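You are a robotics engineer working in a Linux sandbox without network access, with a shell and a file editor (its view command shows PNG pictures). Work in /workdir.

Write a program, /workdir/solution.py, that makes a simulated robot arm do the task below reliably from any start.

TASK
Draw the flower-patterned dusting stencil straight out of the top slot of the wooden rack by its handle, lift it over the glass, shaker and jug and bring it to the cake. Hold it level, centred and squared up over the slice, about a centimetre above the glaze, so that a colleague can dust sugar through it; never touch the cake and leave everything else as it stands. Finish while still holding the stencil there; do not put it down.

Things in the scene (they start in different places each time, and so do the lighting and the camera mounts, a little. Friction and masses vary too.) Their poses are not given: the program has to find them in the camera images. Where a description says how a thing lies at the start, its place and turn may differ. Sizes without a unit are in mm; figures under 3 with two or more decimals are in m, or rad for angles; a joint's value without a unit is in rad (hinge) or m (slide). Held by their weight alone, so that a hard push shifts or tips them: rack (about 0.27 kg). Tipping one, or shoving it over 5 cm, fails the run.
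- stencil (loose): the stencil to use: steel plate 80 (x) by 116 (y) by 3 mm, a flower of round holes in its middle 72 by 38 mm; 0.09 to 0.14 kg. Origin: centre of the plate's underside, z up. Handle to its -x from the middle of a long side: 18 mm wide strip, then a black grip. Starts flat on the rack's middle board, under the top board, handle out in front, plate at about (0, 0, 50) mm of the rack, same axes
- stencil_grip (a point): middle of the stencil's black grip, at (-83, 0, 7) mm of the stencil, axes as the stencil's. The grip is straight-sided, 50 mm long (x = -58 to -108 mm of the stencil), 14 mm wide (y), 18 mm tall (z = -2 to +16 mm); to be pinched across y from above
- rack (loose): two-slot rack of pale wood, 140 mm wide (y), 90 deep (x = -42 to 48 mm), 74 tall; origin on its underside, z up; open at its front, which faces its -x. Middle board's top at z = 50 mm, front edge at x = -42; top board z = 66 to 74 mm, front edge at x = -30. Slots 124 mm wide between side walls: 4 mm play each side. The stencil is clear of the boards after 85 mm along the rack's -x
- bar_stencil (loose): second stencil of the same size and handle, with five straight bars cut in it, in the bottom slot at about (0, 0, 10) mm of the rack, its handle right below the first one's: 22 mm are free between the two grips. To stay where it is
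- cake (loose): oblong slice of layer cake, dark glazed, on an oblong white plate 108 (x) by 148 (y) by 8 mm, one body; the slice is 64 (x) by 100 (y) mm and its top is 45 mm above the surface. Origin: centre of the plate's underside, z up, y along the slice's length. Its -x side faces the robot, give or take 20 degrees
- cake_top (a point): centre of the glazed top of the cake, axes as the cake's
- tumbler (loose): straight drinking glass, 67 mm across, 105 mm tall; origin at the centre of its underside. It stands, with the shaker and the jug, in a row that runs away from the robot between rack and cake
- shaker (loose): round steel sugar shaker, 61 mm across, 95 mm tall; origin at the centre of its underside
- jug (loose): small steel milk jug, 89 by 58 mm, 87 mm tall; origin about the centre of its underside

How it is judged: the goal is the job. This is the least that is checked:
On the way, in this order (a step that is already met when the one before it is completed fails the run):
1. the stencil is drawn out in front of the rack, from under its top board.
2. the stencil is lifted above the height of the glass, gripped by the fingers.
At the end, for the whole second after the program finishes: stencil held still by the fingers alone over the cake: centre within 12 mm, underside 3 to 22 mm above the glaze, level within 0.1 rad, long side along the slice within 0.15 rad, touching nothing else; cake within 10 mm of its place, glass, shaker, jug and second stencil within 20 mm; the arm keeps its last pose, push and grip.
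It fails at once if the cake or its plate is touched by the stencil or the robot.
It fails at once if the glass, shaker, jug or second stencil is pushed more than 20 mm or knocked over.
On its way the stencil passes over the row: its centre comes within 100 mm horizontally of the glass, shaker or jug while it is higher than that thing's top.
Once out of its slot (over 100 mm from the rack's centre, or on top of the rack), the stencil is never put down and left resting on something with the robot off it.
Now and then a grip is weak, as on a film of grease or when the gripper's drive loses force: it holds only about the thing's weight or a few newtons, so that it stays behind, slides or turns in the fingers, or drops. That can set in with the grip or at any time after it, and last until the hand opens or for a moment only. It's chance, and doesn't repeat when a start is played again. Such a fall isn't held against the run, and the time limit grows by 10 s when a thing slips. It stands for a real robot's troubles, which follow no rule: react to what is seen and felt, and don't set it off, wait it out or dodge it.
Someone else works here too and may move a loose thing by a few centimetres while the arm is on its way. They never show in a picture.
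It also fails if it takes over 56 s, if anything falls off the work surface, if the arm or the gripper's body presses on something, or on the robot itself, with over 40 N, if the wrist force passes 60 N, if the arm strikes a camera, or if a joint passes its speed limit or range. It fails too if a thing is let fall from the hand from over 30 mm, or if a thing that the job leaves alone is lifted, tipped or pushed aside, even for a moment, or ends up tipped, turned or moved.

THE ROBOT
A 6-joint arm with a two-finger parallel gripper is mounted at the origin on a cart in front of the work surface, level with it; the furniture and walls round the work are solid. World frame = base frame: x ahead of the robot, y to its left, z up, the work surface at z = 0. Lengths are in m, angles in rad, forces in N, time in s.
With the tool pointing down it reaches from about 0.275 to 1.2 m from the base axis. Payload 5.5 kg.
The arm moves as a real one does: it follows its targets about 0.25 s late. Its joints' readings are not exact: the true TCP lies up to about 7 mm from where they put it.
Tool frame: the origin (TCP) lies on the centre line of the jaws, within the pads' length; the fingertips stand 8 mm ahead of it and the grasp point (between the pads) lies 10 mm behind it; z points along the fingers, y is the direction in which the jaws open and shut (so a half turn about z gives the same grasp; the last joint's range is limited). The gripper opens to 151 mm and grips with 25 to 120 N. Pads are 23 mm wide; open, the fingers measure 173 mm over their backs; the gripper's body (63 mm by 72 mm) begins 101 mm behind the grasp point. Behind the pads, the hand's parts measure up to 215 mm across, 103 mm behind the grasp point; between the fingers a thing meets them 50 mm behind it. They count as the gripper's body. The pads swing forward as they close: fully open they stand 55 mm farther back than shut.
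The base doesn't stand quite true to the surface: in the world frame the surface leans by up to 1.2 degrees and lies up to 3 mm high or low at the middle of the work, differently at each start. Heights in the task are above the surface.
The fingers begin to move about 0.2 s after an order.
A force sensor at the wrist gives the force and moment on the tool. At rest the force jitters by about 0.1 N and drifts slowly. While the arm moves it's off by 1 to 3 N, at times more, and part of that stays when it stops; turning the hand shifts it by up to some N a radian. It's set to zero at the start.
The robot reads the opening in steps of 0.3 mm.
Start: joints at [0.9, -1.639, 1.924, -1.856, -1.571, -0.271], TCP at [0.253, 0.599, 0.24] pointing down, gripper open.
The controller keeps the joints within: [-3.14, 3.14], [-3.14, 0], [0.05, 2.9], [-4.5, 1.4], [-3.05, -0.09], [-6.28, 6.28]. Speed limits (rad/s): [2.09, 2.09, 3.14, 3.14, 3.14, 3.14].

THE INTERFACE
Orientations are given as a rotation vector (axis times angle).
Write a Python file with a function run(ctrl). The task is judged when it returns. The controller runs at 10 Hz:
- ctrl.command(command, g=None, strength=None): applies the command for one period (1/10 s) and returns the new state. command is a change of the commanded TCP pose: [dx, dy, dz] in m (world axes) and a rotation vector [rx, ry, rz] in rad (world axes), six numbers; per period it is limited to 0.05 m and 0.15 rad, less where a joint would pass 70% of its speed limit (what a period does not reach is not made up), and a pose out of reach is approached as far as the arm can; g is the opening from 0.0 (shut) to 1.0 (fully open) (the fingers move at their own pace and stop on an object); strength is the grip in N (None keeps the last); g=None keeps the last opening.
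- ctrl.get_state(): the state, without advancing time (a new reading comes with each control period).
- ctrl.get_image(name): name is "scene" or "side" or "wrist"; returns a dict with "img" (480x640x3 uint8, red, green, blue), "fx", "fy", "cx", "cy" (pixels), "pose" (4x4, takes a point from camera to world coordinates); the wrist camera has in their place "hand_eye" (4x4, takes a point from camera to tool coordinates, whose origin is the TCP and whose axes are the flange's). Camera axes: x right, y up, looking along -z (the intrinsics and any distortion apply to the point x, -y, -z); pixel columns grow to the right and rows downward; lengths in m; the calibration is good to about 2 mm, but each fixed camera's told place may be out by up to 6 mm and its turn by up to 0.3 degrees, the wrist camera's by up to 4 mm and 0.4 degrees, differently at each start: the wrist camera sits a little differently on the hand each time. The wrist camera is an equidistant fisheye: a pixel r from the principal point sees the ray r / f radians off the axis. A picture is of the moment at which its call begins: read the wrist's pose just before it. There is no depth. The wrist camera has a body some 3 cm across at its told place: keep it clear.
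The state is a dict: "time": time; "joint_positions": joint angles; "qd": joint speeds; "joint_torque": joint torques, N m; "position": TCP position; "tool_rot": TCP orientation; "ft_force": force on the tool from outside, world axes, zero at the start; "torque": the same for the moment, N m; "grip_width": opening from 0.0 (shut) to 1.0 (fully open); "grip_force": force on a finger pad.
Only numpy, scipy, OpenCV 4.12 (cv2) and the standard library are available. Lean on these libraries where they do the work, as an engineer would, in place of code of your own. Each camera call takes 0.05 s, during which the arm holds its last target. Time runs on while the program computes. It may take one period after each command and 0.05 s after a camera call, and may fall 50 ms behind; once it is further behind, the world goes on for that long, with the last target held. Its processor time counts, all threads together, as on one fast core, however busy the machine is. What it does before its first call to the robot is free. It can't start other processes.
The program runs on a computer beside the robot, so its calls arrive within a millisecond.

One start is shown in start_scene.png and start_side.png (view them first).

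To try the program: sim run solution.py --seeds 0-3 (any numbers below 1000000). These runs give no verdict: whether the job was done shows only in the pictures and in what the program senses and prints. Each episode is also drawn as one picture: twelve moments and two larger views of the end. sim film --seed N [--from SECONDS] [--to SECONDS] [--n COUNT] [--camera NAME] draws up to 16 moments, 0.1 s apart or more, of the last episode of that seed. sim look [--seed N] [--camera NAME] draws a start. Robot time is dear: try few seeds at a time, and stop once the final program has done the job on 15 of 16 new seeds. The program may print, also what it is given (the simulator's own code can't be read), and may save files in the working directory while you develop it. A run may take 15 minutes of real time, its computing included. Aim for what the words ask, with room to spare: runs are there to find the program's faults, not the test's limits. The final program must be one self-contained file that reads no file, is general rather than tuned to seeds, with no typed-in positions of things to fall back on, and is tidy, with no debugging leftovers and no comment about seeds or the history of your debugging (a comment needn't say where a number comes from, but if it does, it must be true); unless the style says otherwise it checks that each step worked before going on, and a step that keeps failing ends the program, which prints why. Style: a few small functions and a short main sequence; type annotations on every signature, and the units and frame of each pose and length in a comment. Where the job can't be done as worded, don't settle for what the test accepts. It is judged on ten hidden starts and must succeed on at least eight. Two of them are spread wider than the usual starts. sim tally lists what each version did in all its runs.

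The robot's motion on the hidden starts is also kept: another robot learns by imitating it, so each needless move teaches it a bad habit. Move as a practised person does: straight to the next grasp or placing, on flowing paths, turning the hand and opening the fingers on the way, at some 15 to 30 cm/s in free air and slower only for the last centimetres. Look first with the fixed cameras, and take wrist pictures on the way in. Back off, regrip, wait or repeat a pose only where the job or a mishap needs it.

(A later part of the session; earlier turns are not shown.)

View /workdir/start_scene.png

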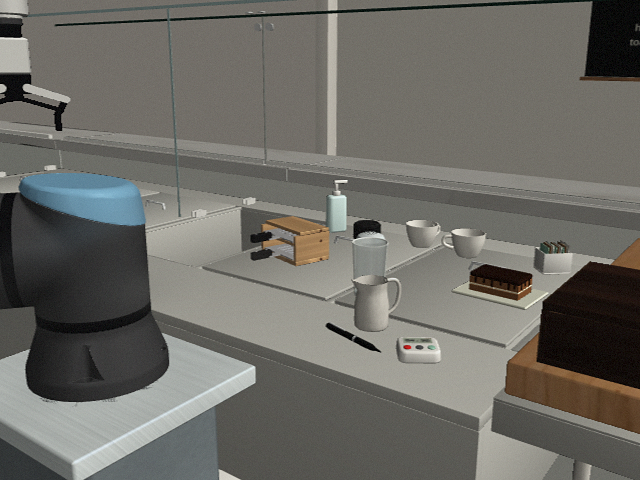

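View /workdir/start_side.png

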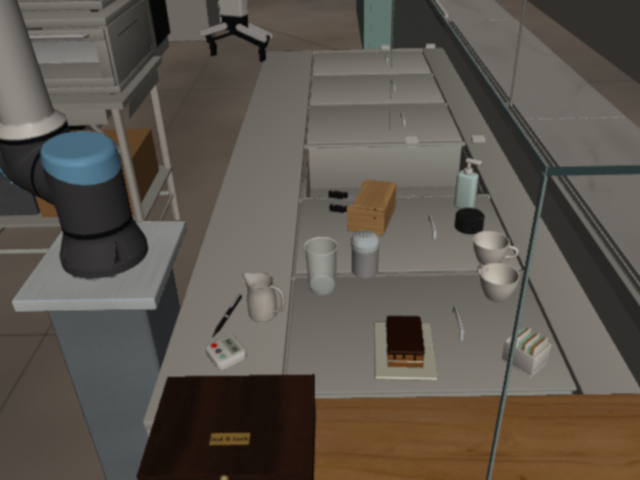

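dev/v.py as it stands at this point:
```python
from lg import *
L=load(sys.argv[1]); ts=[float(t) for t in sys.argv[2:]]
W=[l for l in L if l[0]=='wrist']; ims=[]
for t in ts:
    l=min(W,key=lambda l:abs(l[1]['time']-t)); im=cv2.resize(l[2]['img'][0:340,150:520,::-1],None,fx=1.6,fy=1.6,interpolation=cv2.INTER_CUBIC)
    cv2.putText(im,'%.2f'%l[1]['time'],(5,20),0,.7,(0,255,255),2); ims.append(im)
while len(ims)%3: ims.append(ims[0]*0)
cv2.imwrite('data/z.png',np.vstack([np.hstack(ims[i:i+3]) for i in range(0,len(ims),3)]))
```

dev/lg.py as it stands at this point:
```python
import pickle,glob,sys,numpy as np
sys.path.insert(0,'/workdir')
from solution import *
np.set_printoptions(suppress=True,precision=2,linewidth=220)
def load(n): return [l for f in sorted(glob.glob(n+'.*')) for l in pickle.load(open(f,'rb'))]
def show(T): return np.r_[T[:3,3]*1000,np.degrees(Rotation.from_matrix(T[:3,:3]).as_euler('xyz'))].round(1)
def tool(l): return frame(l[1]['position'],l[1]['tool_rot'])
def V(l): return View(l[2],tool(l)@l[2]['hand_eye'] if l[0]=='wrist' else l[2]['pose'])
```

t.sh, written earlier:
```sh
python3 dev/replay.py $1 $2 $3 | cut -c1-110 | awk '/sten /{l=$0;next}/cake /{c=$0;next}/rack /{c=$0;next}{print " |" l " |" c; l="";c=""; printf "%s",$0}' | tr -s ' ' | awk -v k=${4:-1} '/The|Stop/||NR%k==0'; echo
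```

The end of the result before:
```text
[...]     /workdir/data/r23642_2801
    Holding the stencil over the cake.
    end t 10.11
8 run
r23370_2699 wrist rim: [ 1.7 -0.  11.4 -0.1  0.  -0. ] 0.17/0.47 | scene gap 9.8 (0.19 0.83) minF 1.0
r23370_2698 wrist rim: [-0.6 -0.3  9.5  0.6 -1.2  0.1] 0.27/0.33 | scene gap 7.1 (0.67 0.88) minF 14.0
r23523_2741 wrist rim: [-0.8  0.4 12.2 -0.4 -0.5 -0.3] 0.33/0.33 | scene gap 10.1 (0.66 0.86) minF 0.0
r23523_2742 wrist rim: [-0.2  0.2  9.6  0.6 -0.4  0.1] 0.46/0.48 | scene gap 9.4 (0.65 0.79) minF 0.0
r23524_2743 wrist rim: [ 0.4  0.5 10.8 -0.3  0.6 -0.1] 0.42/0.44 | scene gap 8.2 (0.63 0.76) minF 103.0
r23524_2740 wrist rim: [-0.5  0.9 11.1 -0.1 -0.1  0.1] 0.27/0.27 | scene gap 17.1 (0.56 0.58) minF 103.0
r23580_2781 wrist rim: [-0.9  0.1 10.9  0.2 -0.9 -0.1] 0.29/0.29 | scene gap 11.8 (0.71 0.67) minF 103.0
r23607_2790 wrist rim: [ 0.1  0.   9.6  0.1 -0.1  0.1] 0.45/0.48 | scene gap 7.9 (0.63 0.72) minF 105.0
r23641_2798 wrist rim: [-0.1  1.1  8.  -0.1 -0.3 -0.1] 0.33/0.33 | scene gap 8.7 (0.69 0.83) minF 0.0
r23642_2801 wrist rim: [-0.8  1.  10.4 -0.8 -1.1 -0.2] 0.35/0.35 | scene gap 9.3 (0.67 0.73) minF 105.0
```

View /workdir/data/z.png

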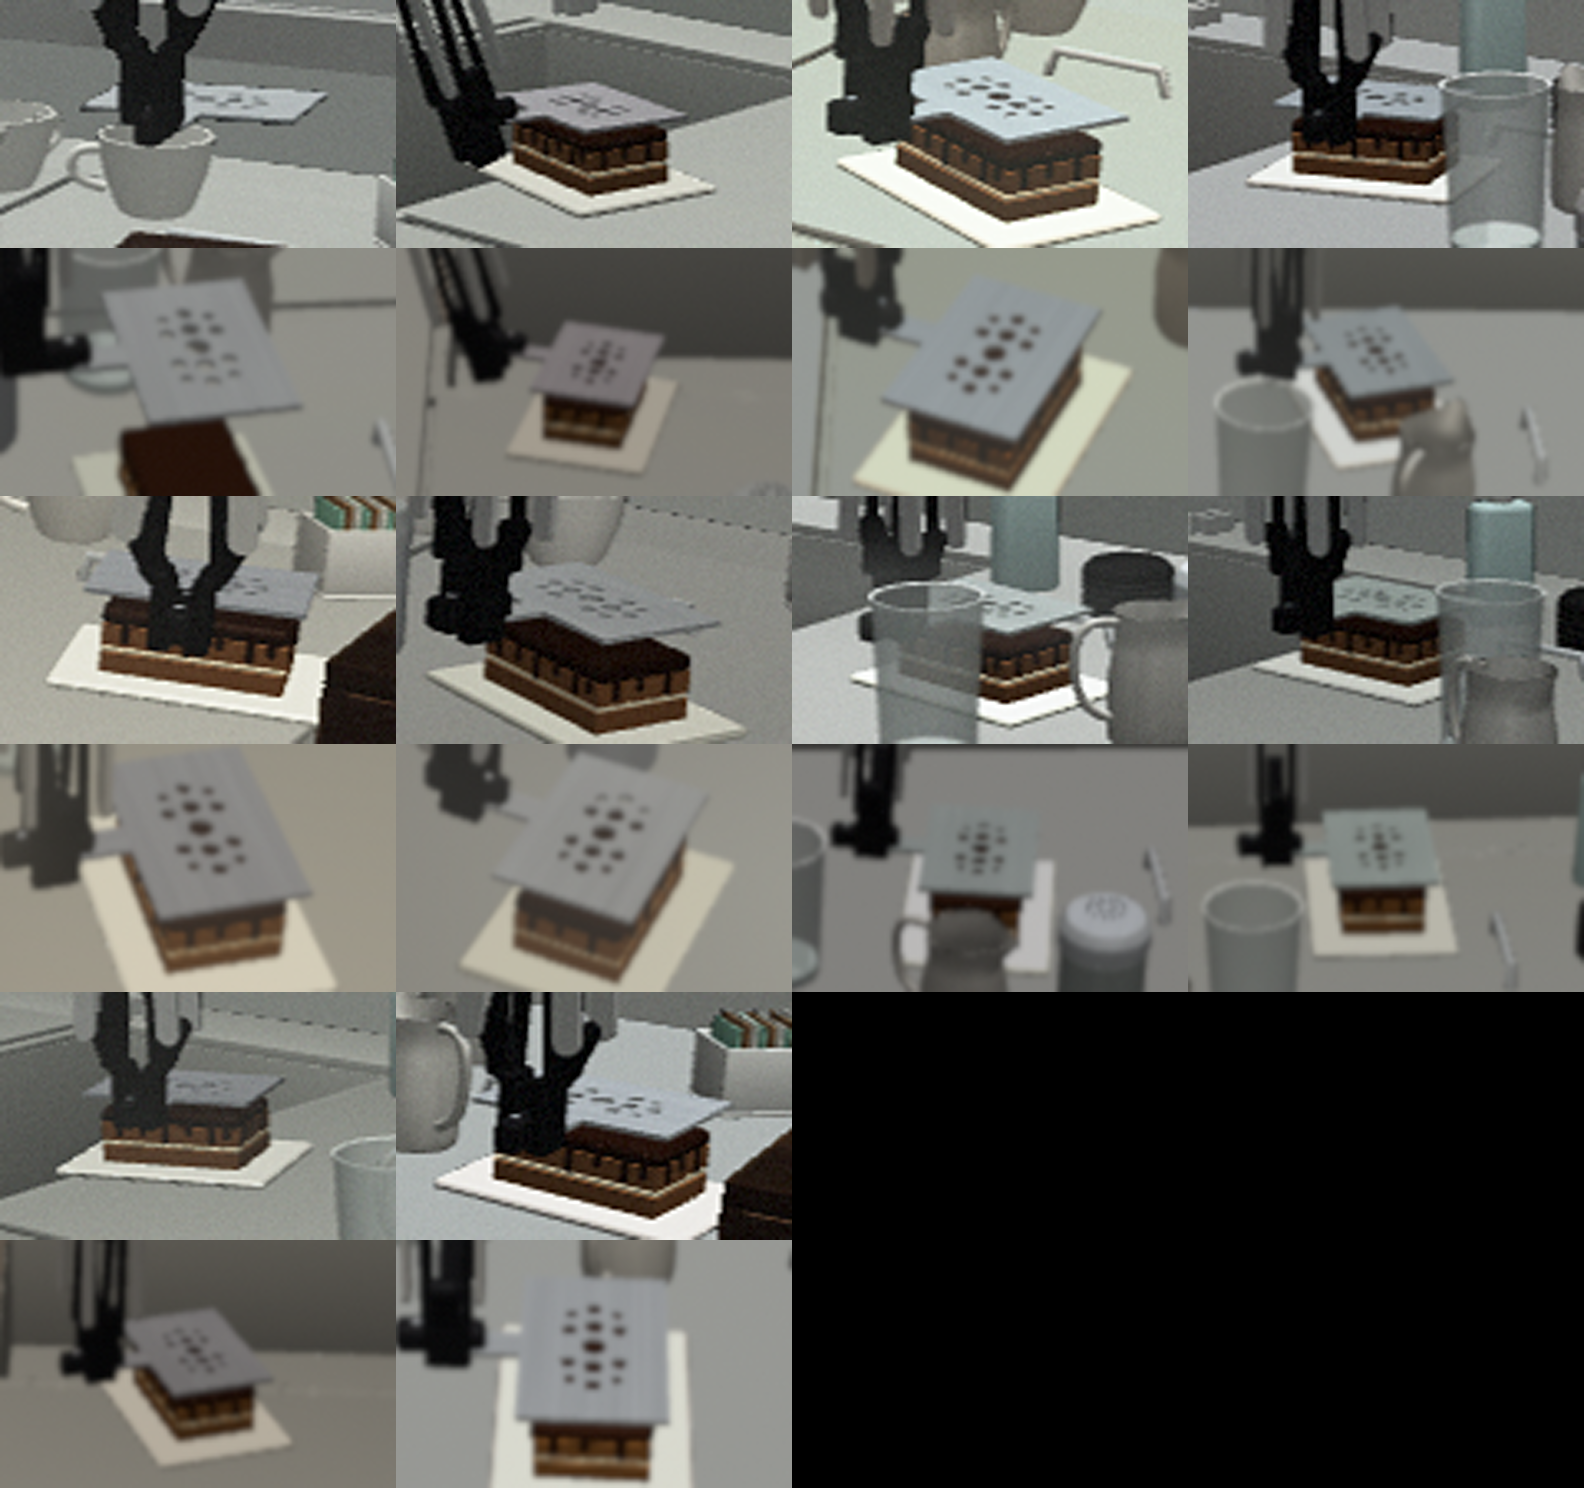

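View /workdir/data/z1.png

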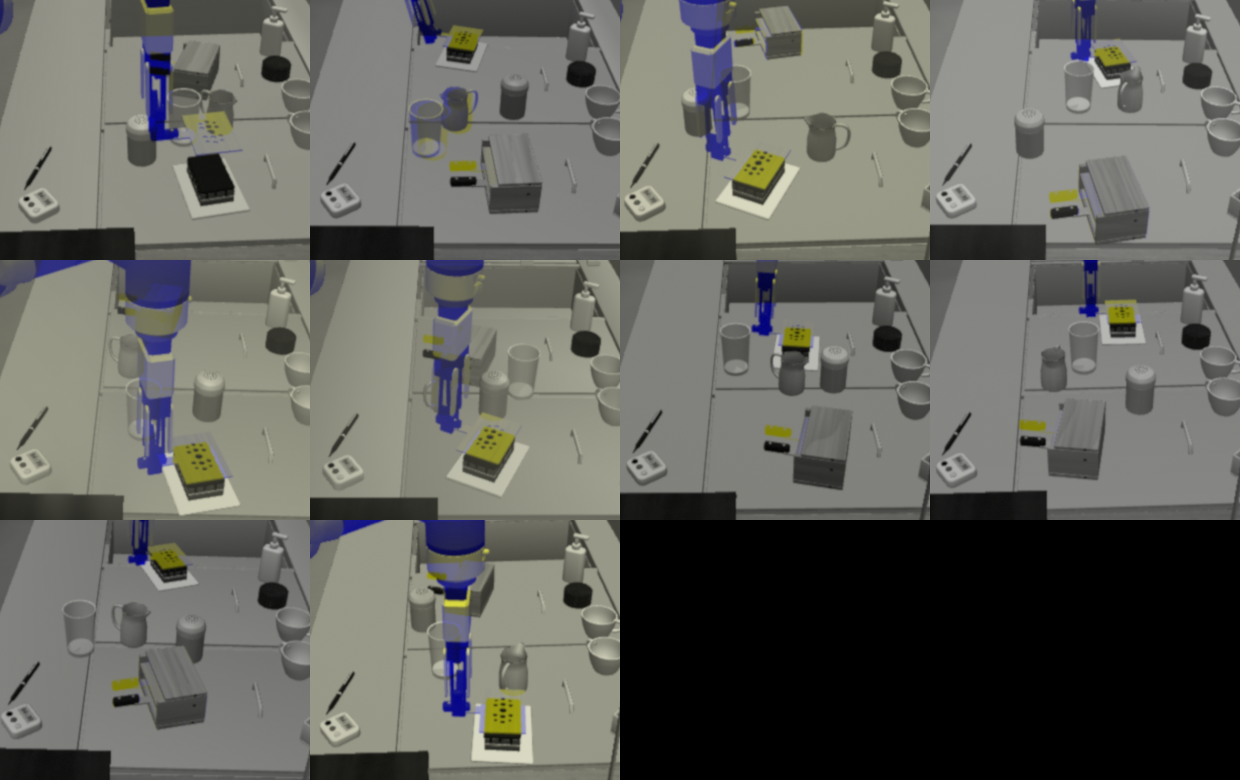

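```bash
cd /workdir; sh dev/t.sh data/r23523_2741 3.3 8 1; sh dev/t.sh data/r23523_2742 6.1 8.5 1 | cut -d'|' -f1,2; sh dev/t.sh data/r23641_2798 5.4 7.5 1| cut -d'|' -f1,2; sh dev/t.sh data/r23524_2740 6.5 10 1 | cut -d'|' -f1,3;  sh dev/t.sh data/r23370_2699 15 26 2
```

```text
 | |
3.36 [519.1 226.3 61.7 -0.1 0.1 10.5] 39.9 0 [ 0.57 0.76 -1.36] | sten [596. 240.6 55.1 -0.2 0. 10.4] 0.31 0.29 | rack [596.8 242. 4.8 -0.2 0. 11.2] 1.0 1.0
3.51 [519.1 226.3 56.2 -0.1 0.1 10.5] 39.9 0 [-0.23 0.56 -0.41] | sten [596. 240.6 55.2 -0.2 0.1 10.5] 0.31 0.29 | rack [596.8 242. 5. -0.2 0.1 11.2] 1.0 0.98
3.66 [519.2 226.4 54.1 -0.1 0.1 10.5] 39.9 0 [ 0.24 0.48 -0.09] | sten [596.2 240.7 56.1 -0.1 -0.2 10.5] 0.3 0.28 | rack [596.8 242.1 5. -0.1 0.1 11.2] 1.0 1.0
3.81 [519.3 226.4 53.5 -0.2 0.1 10.5] 39.9 0 [ 0.37 0.68 -0.21] | |
3.96 [519.3 226.5 53.4 -0.2 0.1 10.5] 33.5 0 [ 0.21 0.93 -0.16] | |
4.11 [519.4 226.5 53.9 -0.2 0.1 10.5] 10.9 58 [-1.77 -0. 5.6 ] | |
4.26 [519.7 226.5 54.7 -0.2 0. 10.5] 7.5 103 [-2.11 0.84 5. ] | sten [597.4 240.7 57.8 -0.1 -1.1 10.5] 0.3 0.28 |
4.41 [519.2 226.4 55. -0.2 0. 10.5] 6.7 100 [0.96 0.94 0.59] | sten [597.4 240.7 58.8 -0.1 -1.8 10.5] 0.3 0.22 |
4.56 [513.1 225.2 56.5 -0.1 0.1 10.8] 6.7 100 [ 0.96 1.5 -2.3 ] | sten [590.8 239.6 58.9 -0.1 -1. 10.7] 0.33 0.24 |
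4.71 [502.7 223.2 58. -0.1 0.1 11. ] 6.7 100 [ 0.64 1.36 -3.34] | sten [580.5 237.8 60.8 -0.1 -1.5 10.9] 0.36 0.27 |
4.86 [490.5 220.8 58.7 -0.1 0.1 11.2] 6.7 100 [ 1.55 1.28 -2.1 ] | sten [568.3 235.6 62.2 -0.1 -2.3 11. ] 0.48 0.34 |
5.01 [477.5 218.3 59. -0.1 0.1 11.2] 6.7 100 [-0.15 0.45 -3.65] | sten [555.3 233.1 62.6 -0.1 -2.8 11. ] 0.7 0.35 |
5.16 [464.4 215.7 59.1 -0.1 0.1 11.2] 6.7 100 [ 1.34 0.42 -3.56] | sten [542.1 230.5 62.9 -0.1 -3.3 11. ] 0.8 0.36 |
The stencil slips in the rack; gripping it again. | |
5.31 [452. 213.3 59. -0.1 0.1 11.2] 6.7 100 [-1.85 0.39 -3.56] | sten [529.7 228.1 63. -0.1 -3.4 11. ] 0.84 0.36 |
5.46 [450.8 213.2 57.8 -0.1 0.1 10.9] 6.7 100 [-1.22 0.49 -3.5 ] | sten [528.6 227.6 61.6 -0.1 -3.3 10.7] 0.84 0.35 |
5.61 [458.6 214.6 56.9 -0.1 0.1 10.7] 6.7 100 [-0.85 -0.42 -2.67] | sten [536.4 228.6 60.9 -0.1 -3.4 10.5] 0.82 0.33 |
5.76 [470. 216.9 56.5 -0.1 0.1 10.5] 6.7 100 [-0.72 0.15 -2.49] | sten [547.8 230.6 59.7 -0.1 -2.7 10.3] 0.77 0.26 |
5.91 [482.6 219.3 56.4 -0.1 0.1 10.5] 6.7 100 [-1.38 0.18 -1.72] | sten [560.4 233.1 59.6 -0.1 -2.7 10.3] 0.62 0.24 |
6.06 [495.6 221.8 56.4 -0.1 0.1 10.5] 6.7 100 [-1.38 -0.81 -2.14] | sten [573.4 235.6 59.5 -0.1 -2.7 10.3] 0.43 0.24 |
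6.21 [507. 224.1 56.3 -0.1 0.1 10.5] 6.7 100 [-0.81 0.85 -1.5 ] | sten [584.7 237.8 59.4 -0.1 -2.8 10.3] 0.35 0.23 |
6.36 [513.8 225.4 56.2 -0.1 0.1 10.5] 6.7 100 [ 0.11 1.35 -1.85] | sten [591.6 239.2 59.5 -0.1 -3.2 10.3] 0.32 0.23 |
6.51 [516.9 226. 56.2 -0.1 0.1 10.5] 6.7 100 [-0.17 -0.01 -1.57] | sten [594.7 239.7 59.9 -0.1 -3.8 10.3] 0.32 0.23 |
6.66 [518.1 226.3 56.2 -0.1 0.1 10.5] 6.7 100 [-0.83 0.2 -1.65] | sten [595.9 240.1 60.6 -0.1 -4.7 10.3] 0.31 0.23 |
6.81 [518.5 226.3 56.2 -0.1 0.1 10.5] 6.7 100 [-0.89 0.11 -1.72] | |
6.96 [518.6 226.4 56.1 -0.1 0.1 10.5] 13.1 16 [-0.43 0.43 -2.7 ] | |
7.11 [519. 226.4 56.3 -0.1 0.1 10.5] 36.9 0 [ 0.06 0.57 -0.09] | sten [602.7 242.3 55.3 -0.1 0.1 9.6] 0.14 0.05 |
7.26 [519. 226.4 56.3 -0.1 0.1 10.5] 39.9 0 [-0.06 0.59 -0.5 ] | sten [595.5 239.8 55.3 -0.2 0.1 10.2] 0.3 0.29 | rack [593.2 241.6 5. -0.2 0.1 10.2] 1.0 0.99
7.41 [518.9 226.2 55.1 -0.1 0.1 10.4] 39.9 0 [-0.71 -0.01 -0.26] | sten [595.6 239.6 55.4 -0.2 0. 10.2] 0.3 0.28 | rack [593.4 241.6 5.1 -0.2 0. 10.3] 1.0 0.99
7.56 [518.8 226.1 54.1 -0.2 0.1 10.3] 39.9 0 [-0.12 0.59 0.3 ] | sten [595.7 239.8 56. -0.1 -0.2 10.2] 0.3 0.28 | rack [593.3 241.7 5.1 -0.1 0. 10.3] 1.0 0.98
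7.71 [518.8 225.9 53.7 -0.2 0.1 10.2] 39.9 0 [-0.27 0.84 0.34] | |
7.86 [518.8 225.9 53.5 -0.2 0. 10.2] 33.5 0 [-0.18 0.71 0.26] | |
Holding the stencil over the cake.

 | 
6.17 [ 530. -373.7 56.3 -0.4 0.1 9.8] 10.9 56 [-0.09 -1.3 2.81] | 
6.33 [ 530.1 -373.8 57. -0.4 0.1 9.8] 7.3 90 [-1.79 -0.12 5.64] | sten [ 607.5 -360.6 60.4 -0.5 -1.2 9.7] 0.31 0.21 
6.47 [ 529.6 -373.9 57.2 -0.4 0.1 9.8] 16.8 3 [ 1.15 -0.22 -0.76] | sten [ 608. -360.9 61.4 -0.5 -2. 9.5] 0.31 0.29 
The stencil slips in the rack; gripping it again. | 
6.62 [ 524.3 -374.8 59. -0.4 0.1 10.3] 14.0 2 [-0.56 0.45 -0.69] | 
6.78 [ 520.6 -375.7 60.4 -0.4 0.1 10.6] 20.4 0 [-0.45 -0.51 -0.76] | 
6.92 [ 519.1 -375.9 60.9 -0.4 0.2 10.8] 39.9 0 [-0.19 -0.57 -0.21] | sten [ 614.5 -358. 57.5 -0.4 0.2 9.5] 0.14 0.01 
7.08 [ 518.5 -375.9 61.5 -0.4 0.2 10.8] 39.9 0 [-0.2 -0.54 -1.64] | sten [ 603.2 -361. 57.7 -0.4 0.3 10.5] 0.33 0.3 
7.22 [ 518.8 -375.9 68.4 -0.4 0.2 10.8] 39.9 0 [-0.4 -0.34 -0.65] | sten [ 603.3 -360.9 57.8 -0.3 0.3 10.4] 0.33 0.3 
7.38 [ 522. -375.9 73.2 -0.4 0.2 10.7] 39.9 0 [ 0.04 -1.22 0.66] | sten [ 603.3 -360.9 57.6 -0.4 0.2 10.5] 0.33 0.3 
7.53 [ 524.7 -375.5 69.7 -0.4 0.2 10.6] 39.9 0 [-0.55 -0.8 -0.46] | sten [ 603.3 -361. 57.4 -0.3 0.2 10.5] 0.33 0.3 
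7.67 [ 525.9 -375.2 62.9 -0.3 0.2 10.5] 39.9 0 [-0.51 -0.47 -0.39] | sten [ 603.3 -360.9 57.5 -0.4 0.2 10.4] 0.33 0.3 
7.83 [ 526.3 -375.1 58.5 -0.3 0.2 10.5] 39.9 0 [ 0.05 -0.2 -0.76] | sten [ 603.3 -361. 57.6 -0.4 0.2 10.4] 0.32 0.3 
7.97 [ 526.5 -375. 56.7 -0.3 0.2 10.4] 39.9 0 [-0.18 -0.04 -0.38] | sten [ 603.4 -360.8 58.4 -0.4 -0. 10.5] 0.32 0.3 
8.12 [ 526.6 -375. 56.1 -0.4 0.2 10.4] 39.9 0 [-0.37 -0.56 -0.55] | 
8.28 [ 526.6 -375.1 56. -0.4 0.2 10.4] 33.5 0 [-0.42 -0.46 -0.7 ] | 
8.43 [ 526.6 -375.1 56.5 -0.4 0.2 10.4] 10.9 56 [-0.77 -0.8 2.14] | 
Holding the stencil over the cake.

 | 
5.55 [ 515. -282.9 56.3 -0.4 -0.1 14.3] 39.9 0 [ 0.29 -0.32 -0.47] | 
5.7 [ 515. -282.9 56.1 -0.4 -0.1 14.3] 33.5 0 [ 0.11 -0.2 -0.78] | 
5.85 [ 515. -283. 56.7 -0.4 -0.2 14.3] 10.9 57 [-1.67 -0.37 5.85] | 
6.0 [ 515.3 -283.2 57.5 -0.4 -0.2 14.3] 7.5 104 [ 0.82 -0.25 2.06] | sten [ 591.5 -264.2 60.8 -0.4 -1.5 14.3] 0.3 0.27 
6.15 [ 514.7 -283.3 57.7 -0.4 -0.2 14.3] 12.9 19 [ 1.14 0.19 -0.34] | sten [ 591.4 -264.1 62. -0.4 -2.3 14.3] 0.3 0.2 
The stencil slips in the rack; gripping it again. | 
6.3 [ 509.5 -284.5 59.2 -0.4 -0.2 14.3] 12.9 19 [-0.51 0.17 -0.07] | 
6.45 [ 505.8 -285.5 60.4 -0.4 -0.2 14.3] 19.3 0 [ 0.04 0.6 -0.18] | 
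6.6 [ 504.3 -285.8 60.7 -0.4 -0.2 14.2] 39.7 0 [-0.27 -0.01 -0.28] | sten [ 599.3 -260.1 58.2 -0.3 -0.2 14.2] 0.14 0.02 
6.75 [ 503.9 -285.9 60.8 -0.4 -0.2 14.2] 39.9 0 [-0.22 0.75 -0.03] | sten [ 582.6 -266.9 58.2 -0.4 -0.1 14.1] 0.34 0.32 
6.9 [ 505.1 -285.9 58.8 -0.3 -0.2 14.2] 39.9 0 [-0.44 0.18 -0.75] | sten [ 582.7 -266.8 58.2 -0.4 -0.1 14.1] 0.34 0.32 
7.05 [ 506.1 -285.9 57.2 -0.4 -0.1 14.2] 39.9 0 [-0.42 -0.06 -0.51] | sten [ 582.6 -266.8 58.2 -0.4 -0.2 14.1] 0.34 0.32 
7.2 [ 506.7 -285.9 56.5 -0.4 -0.1 14.1] 39.9 0 [-0.19 -0.14 -0.3 ] | sten [ 582.7 -266.8 58.7 -0.4 -0.5 14.1] 0.34 0.32 
7.35 [ 506.9 -285.9 56.2 -0.4 -0.1 14.1] 39.9 0 [-0.24 -0.09 -0.01] | 
Holding the stencil over the cake.

 |
6.51 [401.1 79.6 103.2 -0.3 -0.2 -19. ] 8.1 103 [-1.11 1.4 -1.96] | cake [ 585.2 -308.9 0.2 0. 0. -17. ] 0.01 0.01
6.66 [402.5 73.9 122.2 -0.2 -0.1 -18.5] 8.1 103 [-1.23 2.08 -1.49] | cake [ 589.3 -311.2 1. 0. 0. -26.3] 0.06 0.06
6.81 [406.9 59. 136.7 0. 0.1 -17.4] 8.1 103 [ 0.45 3.31 -1.79] | cake [ 590. -310.3 1.1 0. -0. -26.5] 0.18 0.18
6.96 [414.7 33.9 146.7 0.2 0.2 -16.7] 8.1 103 [ 1.57 1.02 -0.43] | cake [ 589.7 -308.6 2.7 -0.1 -0. -26.7] 0.32 0.29
7.11 [424.7 1.6 152. 0.3 0.2 -16.4] 8.1 103 [-1.39 0.87 -0.4 ] | cake [ 589.7 -305.3 6.1 -0.2 0. -26.8] 0.42 0.37
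7.26 [435.4 -33.9 154.1 0.4 0.2 -16.2] 8.1 104 [ 0.22 1.79 -0.92] | cake [ 589.6 -304.9 6.5 -0.2 0. -26.8] 0.51 0.43
7.41 [446.4 -70.5 154.9 0.4 0.2 -16.3] 8.1 104 [-1.58 0.24 -2.13] | cake [ 589.5 -304.9 6.5 -0.2 0.1 -26.8] 0.58 0.46
7.56 [ 458.7 -106.5 155.3 0.4 0.2 -17.5] 8.1 104 [-1.23 0.11 -1.23] | cake [ 588.8 -303.8 11.6 -0.1 -0.3 -27.2] 0.59 0.46
7.71 [ 471. -140.2 155.5 0.4 0.3 -20. ] 8.1 104 [-0.68 0.61 -0.58] | cake [ 589.1 -304.8 8.7 -0.2 0.2 -27.6] 0.57 0.39
7.86 [ 482.4 -170.4 155.4 0.3 0.2 -22.8] 8.1 104 [-0.2 -0.65 -0.73] | cake [ 586.4 -302.2 11.5 -0.1 -0.3 -26. ] 0.61 0.29
8.01 [ 492.5 -196.8 155.3 0.3 0.1 -25.1] 8.1 104 [-0.57 0.46 -1.02] | cake [ 588. -301.8 11.6 -0.1 -0.3 -26.9] 0.6 0.39
8.16 [ 501.1 -219.2 155.2 0.3 0. -26.4] 8.1 104 [ 1.28 -0.05 -1.56] | cake [ 588.1 -301.8 11.6 -0.1 -0.3 -26.9] 0.47 0.33
8.31 [ 508.2 -237.6 154.7 0.4 -0. -27. ] 8.1 104 [ 0.8 -0.42 -0.06] | cake [ 588.2 -302. 11.6 -0.1 -0.3 -26.7] 0.19 0.18
8.46 [ 513.6 -251.6 146.9 0.4 -0. -27.1] 8.1 104 [-0.16 -0.3 0.26] | cake [ 588.1 -302. 11.6 -0.1 -0.3 -26.7] 0.18 0.18
8.61 [ 516.8 -260.3 128.8 0.4 0. -27. ] 8.1 103 [-0.54 -1.15 -0.27] | cake [ 588.1 -302. 11.6 -0.1 -0.3 -26.7] 0.0 0.0
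8.76 [ 518.1 -264.2 108.8 0.4 0.1 -26.9] 8.1 103 [-0.77 0.02 -0.97] | cake [ 588.1 -302. 11.6 -0.1 -0.3 -26.7] 0.0 0.0
8.91 [ 518.6 -265.6 92.3 0.3 0.2 -26.9] 8.1 103 [-0.19 -0.65 -0.84] | cake [ 588. -301.9 11.6 -0.1 -0.3 -26.7] 0.17 0.17
9.06 [ 518.6 -266. 79.9 0.3 0.2 -26.9] 8.1 103 [-0.33 -0.65 -0.9 ] | cake [ 587.9 -301.9 11.6 -0.1 -0.3 -26.7] 0.18 0.18
9.21 [ 518.6 -266. 72.4 0.3 0.3 -26.9] 8.1 103 [ 0.57 -1.14 -0.57] | cake [ 587.4 -302.8 11.6 -0.1 -0.3 -26.7] 0.19 0.19
9.36 [ 518.5 -266.1 68.9 0.3 0.3 -26.9] 8.1 103 [-0.11 0.24 -1.11] | cake [ 587. -303.7 11.6 -0.1 -0.3 -26.7] 0.19 0.19
9.51 [ 518.3 -266.5 67.6 0.2 0.3 -26.9] 8.1 103 [-0.05 0.2 -0.98] | cake [ 587.1 -303.7 11.6 -0.1 -0.3 -26.8] 0.18 0.18
Holding the stencil over the cake.

15.1 [344.1 109.7 22.3 -0.1 -1. -91.7] 12.6 20 [-0.91 -0.92 1.72] | |
15.4 [344.4 109.9 22. -0. -0.1 -91.7] 7.8 73 [-0.77 -0.7 2.2 ] | sten [345.8 137.1 -82.3 178.3 79.6 86.6] 1.0 0.15 |
The stencil has turned in the fingers; leaning the hand to keep it level. | |
15.55 [344.4 109.8 23.1 -0. -0.1 -91.7] 6.4 95 [-0.41 -2.25 -0.36] | sten [341.1 15.6 8.1 0.5 3.5 -91.7] 1.0 0.97 | cake [ 635. -301.7 0. 0. 0. 6.9] 0.0 0.0
15.85 [344.8 109.9 51.6 -0. -0. -91.7] 5.9 87 [ 0.06 -0.77 -2.61] | sten [341.9 15.3 36.1 0.5 1.5 -91.5] 1.0 0.96 | cake [ 635. -301.7 0. 0. 0. 6.9] 0.0 0.0
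16.15 [345.6 109.4 102.2 0. -0. -91.6] 5.9 87 [ 0.37 -0.13 -2.08] | sten [342.9 14.9 86.5 0.7 0.5 -91.4] 1.0 0.98 | cake [ 635. -301.7 0. 0. 0. 6.9] 0.0 0.0
16.45 [353.9 90.9 136.7 0. -0.1 -87.5] 5.9 87 [-0.81 -2.28 -0.92] | sten [357.9 -3.6 121.1 0.8 -0.1 -87.3] 1.0 0.98 |
The stencil has turned in the fingers; leaning the hand to keep it level. | |
16.9 [361.9 72.5 154. -0. -0.1 -83.5] 5.9 87 [ 0.56 0.26 -1.22] | sten [372.5 -21.5 138.4 0.9 -0.1 -83.3] 1.0 0.98 | cake [ 635. -301.7 0. 0. 0. 6.9] 0.0 0.0
17.2 [380.6 34.3 155. -0.1 -0.1 -75.6] 5.9 87 [-0.11 -0.62 -2.12] | sten [403.9 -57.3 139.5 0.8 -0.2 -75.5] 1.0 0.98 | cake [ 635. -301.7 0. 0. 0. 6.9] 0.0 0.0
17.5 [411.2 -29.8 155.4 -0.2 -0.2 -64.2] 5.9 87 [-0.23 0.89 -1.73] | sten [ 452.2 -115. 140. 0.8 -0.2 -64. ] 1.0 0.97 | cake [ 635. -301.7 0. 0. 0. 6.9] 0.0 0.0
17.8 [443.7 -99.8 155.7 -0.3 -0.2 -52.3] 5.9 87 [ 0.46 -0.8 -0.04] | sten [ 501.5 -174.7 140.3 0.6 -0.3 -52.1] 1.0 0.96 | cake [ 640.7 -299.6 0.2 0. 0. 8.1] 0.03 0.03
18.1 [ 475.6 -169.1 155.8 -0.5 -0.2 -40.2] 5.9 87 [-1.56 -0.96 -1.39] | sten [ 547.7 -230.4 140.3 0.5 -0.2 -40. ] 1.0 0.98 | cake [ 639.5 -297.9 7.3 0. 0.1 9.7] 0.21 0.21
18.4 [ 502.7 -228.4 155.5 -0.6 -0.2 -28.2] 5.9 87 [ 0.28 0.16 -0.92] | sten [ 585.9 -273.3 140.2 0.4 -0.4 -28. ] 1.0 0.99 | cake [ 639.7 -298.8 1.5 0.2 -0.3 8.8] 0.23 0.23
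18.7 [ 523. -272.8 155.2 -0.8 -0.1 -16.2] 5.9 87 [ 0.98 -1.03 -1.72] | sten [ 613.7 -299.5 139.6 0.3 -0.2 -16. ] 1.0 0.96 | cake [ 639.8 -295.1 7.8 -0. -0. 5. ] 0.28 0.16
19.0 [ 536. -301.2 155.1 -0.9 -0. -5.6] 5.9 87 [ 0.06 -1.9 -1.67] | sten [ 630. -310.7 139.3 0.2 0.1 -5.4] 1.0 0.96 | cake [ 607.2 -310.2 0.3 0. 0. -4.9] 0.21 0.01
19.3 [ 540.3 -310.7 154.9 -1. -0. 2.1] 5.9 87 [-0.56 -0.25 -1.49] | sten [ 634.7 -307.6 139.2 0.1 -0. 2.2] 1.0 0.98 | cake [ 666.7 -286.7 0. 0. 0. 4.6] 0.43 0.0
19.6 [ 540.9 -312. 154.9 -1.1 -0. 5.9] 5.9 87 [ 0.78 0.41 -1.45] | sten [ 635. -302.7 139.2 0.1 -0.1 6. ] 1.0 0.98 | cake [ 600.9 -291.2 0.2 0. 0. 3. ] 0.47 0.05
19.9 [ 541. -312.2 154.9 -1.1 0. 6.6] 5.9 87 [ 0.1 0.12 -1.1 ] | sten [ 634.9 -301.7 139.1 0.1 -0. 6.8] 1.0 0.96 | cake [ 600.4 -289.8 0.2 0. 0. 3.9] 0.48 0.03
20.2 [ 541. -312.2 154.9 -1.2 0.1 6.7] 5.9 87 [ 0.44 0.14 -0.93] | sten [ 634.9 -301.6 139. 0.1 0.1 6.9] 1.0 0.98 | cake [ 599.4 -285.5 0.5 0. 0. 5.2] 0.48 0.02
20.5 [ 541. -312.2 154.9 -1.2 0.1 6.7] 5.9 87 [ 0.51 0.13 -1.15] | sten [ 634.9 -301.6 139.1 0. 0. 6.9] 1.0 0.95 | cake [ 599.4 -285.5 0.5 0. 0. 5.4] 0.48 0.02
20.8 [ 541. -312.1 154.9 -1.2 0.1 6.7] 5.9 87 [ 0.53 0.11 -1.05] | sten [ 634.9 -301.6 139.1 0. -0. 6.9] 1.0 0.97 | cake [ 599.3 -285.5 0.5 0. 0. 5.6] 0.48 0.02
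21.1 [ 541. -312.1 154.9 -1.2 0.1 6.7] 5.9 87 [ 0.41 0.22 -1.01] | sten [ 634.9 -301.6 139. 0. -0. 6.9] 1.0 0.98 | cake [ 599.3 -285.5 0.5 0. 0. 5.6] 0.48 0.02
21.4 [ 541. -312.1 154.9 -1.3 0.1 6.7] 5.9 87 [ 0.5 0.32 -0.99] | sten [ 634.9 -301.6 139. 0. 0. 6.9] 1.0 0.97 | cake [ 599.3 -285.5 0.5 0. 0. 5.5] 0.48 0.02
21.7 [ 541. -312.2 154.9 -1.3 0.1 6.7] 5.9 87 [ 0.34 0.17 -1.17] | sten [ 634.9 -301.6 139.1 0. -0. 6.9] 1.0 0.95 | cake [ 599.9 -287.7 0.5 -0. 0. 4.5] 0.48 0.02
22.0 [ 541. -312.1 154.9 -1.3 0.1 6.7] 5.9 87 [ 0.38 0.32 -0.98] | sten [ 634.9 -301.6 139. 0. 0. 6.9] 1.0 0.98 | cake [ 599.9 -287.7 0.5 -0. 0. 4.3] 0.48 0.02
22.3 [ 541. -312.1 154.9 -1.3 0.1 6.7] 5.9 87 [ 0.43 0.4 -1.16] | sten [ 634.9 -301.6 139. 0. 0. 6.9] 1.0 0.96 | cake [ 599.8 -287.7 0.5 0. 0. 4.8] 0.48 0.02
22.6 [ 541. -312.1 154.9 -1.3 0.1 6.7] 5.9 87 [ 0.39 0.38 -1.12] | sten [ 634.9 -301.6 139.1 0. 0. 6.9] 1.0 0.98 | cake [ 599.9 -287.7 0.5 -0. 0. 4.6] 0.48 0.02
22.9 [ 541. -312.1 154.9 -1.3 0.1 6.7] 5.9 87 [ 0.47 0.28 -1.14] | sten [ 634.9 -301.6 139. 0. -0. 6.9] 1.0 0.95 | cake [ 599.8 -287.7 0.5 0. 0. 4.8] 0.48 0.02
23.2 [ 541. -312.1 154.9 -1.3 0.1 6.7] 5.9 87 [ 0.4 0.26 -1.1 ] | sten [ 634.9 -301.6 139. 0. 0.1 6.9] 1.0 0.96 | cake [ 599.9 -287.7 0.5 -0. 0. 4.4] 0.48 0.02
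23.5 [ 541. -312.1 154.9 -1.3 0.1 6.7] 5.9 87 [ 0.51 0.3 -1.15] | sten [ 634.9 -301.6 139.1 0. -0. 6.9] 1.0 0.95 | cake [ 599.7 -287.7 0.5 0. 0. 4.9] 0.48 0.02
23.8 [ 541. -312.1 154.9 -1.3 0.1 6.7] 5.9 87 [ 0.46 0.15 -1.09] | sten [ 634.9 -301.6 139. 0. 0. 6.9] 1.0 0.95 | cake [ 599.8 -287.7 0.5 0. 0. 4.8] 0.48 0.02
24.1 [ 541. -312.1 154.9 -1.3 0.1 6.7] 5.9 87 [ 0.41 0.07 -1.24] | sten [ 634.9 -301.6 139. 0. 0. 6.9] 1.0 0.96 | cake [ 599.7 -287.7 0.5 0. 0. 4.9] 0.48 0.02
24.4 [ 541. -312.1 154.9 -1.3 0.1 6.7] 5.9 87 [ 0.44 0.03 -1.24] | sten [ 634.9 -301.6 139. 0. -0. 6.9] 1.0 0.98 | cake [ 599.6 -287.7 0.5 0. 0. 5.1] 0.48 0.02
24.7 [ 541. -312.1 154.9 -1.3 0.1 6.7] 5.9 87 [ 0.3 0.13 -1.29] | sten [ 634.9 -301.6 139.1 0. -0. 6.9] 1.0 0.96 | cake [ 599.7 -287.7 0.5 0. 0. 5. ] 0.48 0.02
25.0 [ 541. -312.1 154.9 -1.3 0.1 6.7] 5.9 87 [ 0.22 0.14 -1.18] | sten [ 634.9 -301.6 139. 0. 0. 6.9] 1.0 0.96 | cake [ 599.8 -287.7 0.5 0. 0. 4.7] 0.48 0.02
25.3 [ 541. -312.1 154.9 -1.3 0.1 6.7] 5.9 87 [ 0.36 0.08 -1.18] | sten [ 634.9 -301.5 139. 0. -0. 6.9] 1.0 0.95 | cake [ 599.9 -287.7 0.5 -0. 0. 4.4] 0.48 0.02
25.6 [ 541. -312.1 154.9 -1.3 0.1 6.7] 5.9 87 [ 0.31 0. -1.14] | sten [ 634.9 -301.5 139. 0. 0. 6.9] 1.0 0.98 | cake [ 599.7 -287.7 0.5 0. 0. 4.7] 0.48 0.02
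25.9 [ 541. -312.1 154.9 -1.3 0.1 6.7] 5.9 87 [ 0.28 0.19 -1.1 ]
```

```bash
cd /workdir; python3 dev/v.py data/r23523_2741 3.8 4.26 4.41 4.7 5.16 6.66; python3 - <<'E'
import sys; sys.path.insert(0,'dev')
from lg import *
for n in ('data/r23523_2741','data/r23524_2743'):
  L=[l for l in load(n) if l[0]=='cmd']; k=next(i for i,l in enumerate(L) if l[1]['grip_force']>20)
  for l in L[k-1:k+10]: s=l[1]; print(round(s['time'],2),round(s['grip_width']*151,1),round(s['grip_force']),s['ft_force'],s['torque'])
E
```

View /workdir/data/z.png

```text
3.96 33.5 0 [ 0.21  0.93 -0.16] [-0.01 -0.01 -0.01]
4.11 10.9 58 [-1.77 -0.    5.6 ] [-0.14  0.31 -0.02]
4.26 7.5 103 [-2.11  0.84  5.  ] [0.05 0.67 0.02]
4.41 6.7 100 [0.96 0.94 0.59] [ 0.02 -0.2  -0.01]
4.56 6.7 100 [ 0.96  1.5  -2.3 ] [-0.05  0.01 -0.01]
4.71 6.7 100 [ 0.64  1.36 -3.34] [-0.04  0.07 -0.02]
4.86 6.7 100 [ 1.55  1.28 -2.1 ] [-0.03  0.06 -0.01]
5.01 6.7 100 [-0.15  0.45 -3.65] [-0.04  0.16 -0.01]
5.16 6.7 100 [ 1.34  0.42 -3.56] [-0.05  0.17 -0.01]
5.31 6.7 100 [-1.85  0.39 -3.56] [-0.14  0.61 -0.  ]
5.46 6.7 100 [-1.22  0.49 -3.5 ] [-0.09  0.63 -0.01]
3.91 33.5 0 [0.32 0.04 0.09] [-0.04 -0.   -0.  ]
4.06 10.9 63 [-1.26 -0.03  6.3 ] [-0.1   0.33 -0.01]
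4.21 8.7 103 [ 1.04  0.16 -0.54] [-0.06 -0.19 -0.  ]
4.36 8.7 103 [ 0.33 -0.44 -1.56] [-0.03 -0.07 -0.  ]
4.51 8.7 103 [-0.31 -0.79 -0.88] [-0.01 -0.02  0.02]
4.66 8.7 103 [-0.16 -0.59 -1.  ] [-0.01 -0.    0.  ]
4.81 8.7 103 [ 0.21 -0.27 -0.57] [-0.02  0.   -0.01]
4.96 8.7 103 [ 0.79  0.2  -1.43] [-0.03  0.02 -0.01]
5.11 8.7 103 [ 0.1  -0.7  -2.01] [-0.02  0.01  0.  ]
5.26 8.7 103 [-0.41 -0.03 -1.21] [0.01 0.08 0.  ]
5.41 8.7 103 [ 0.14  0.57 -2.83] [0.01 0.17 0.  ]
```

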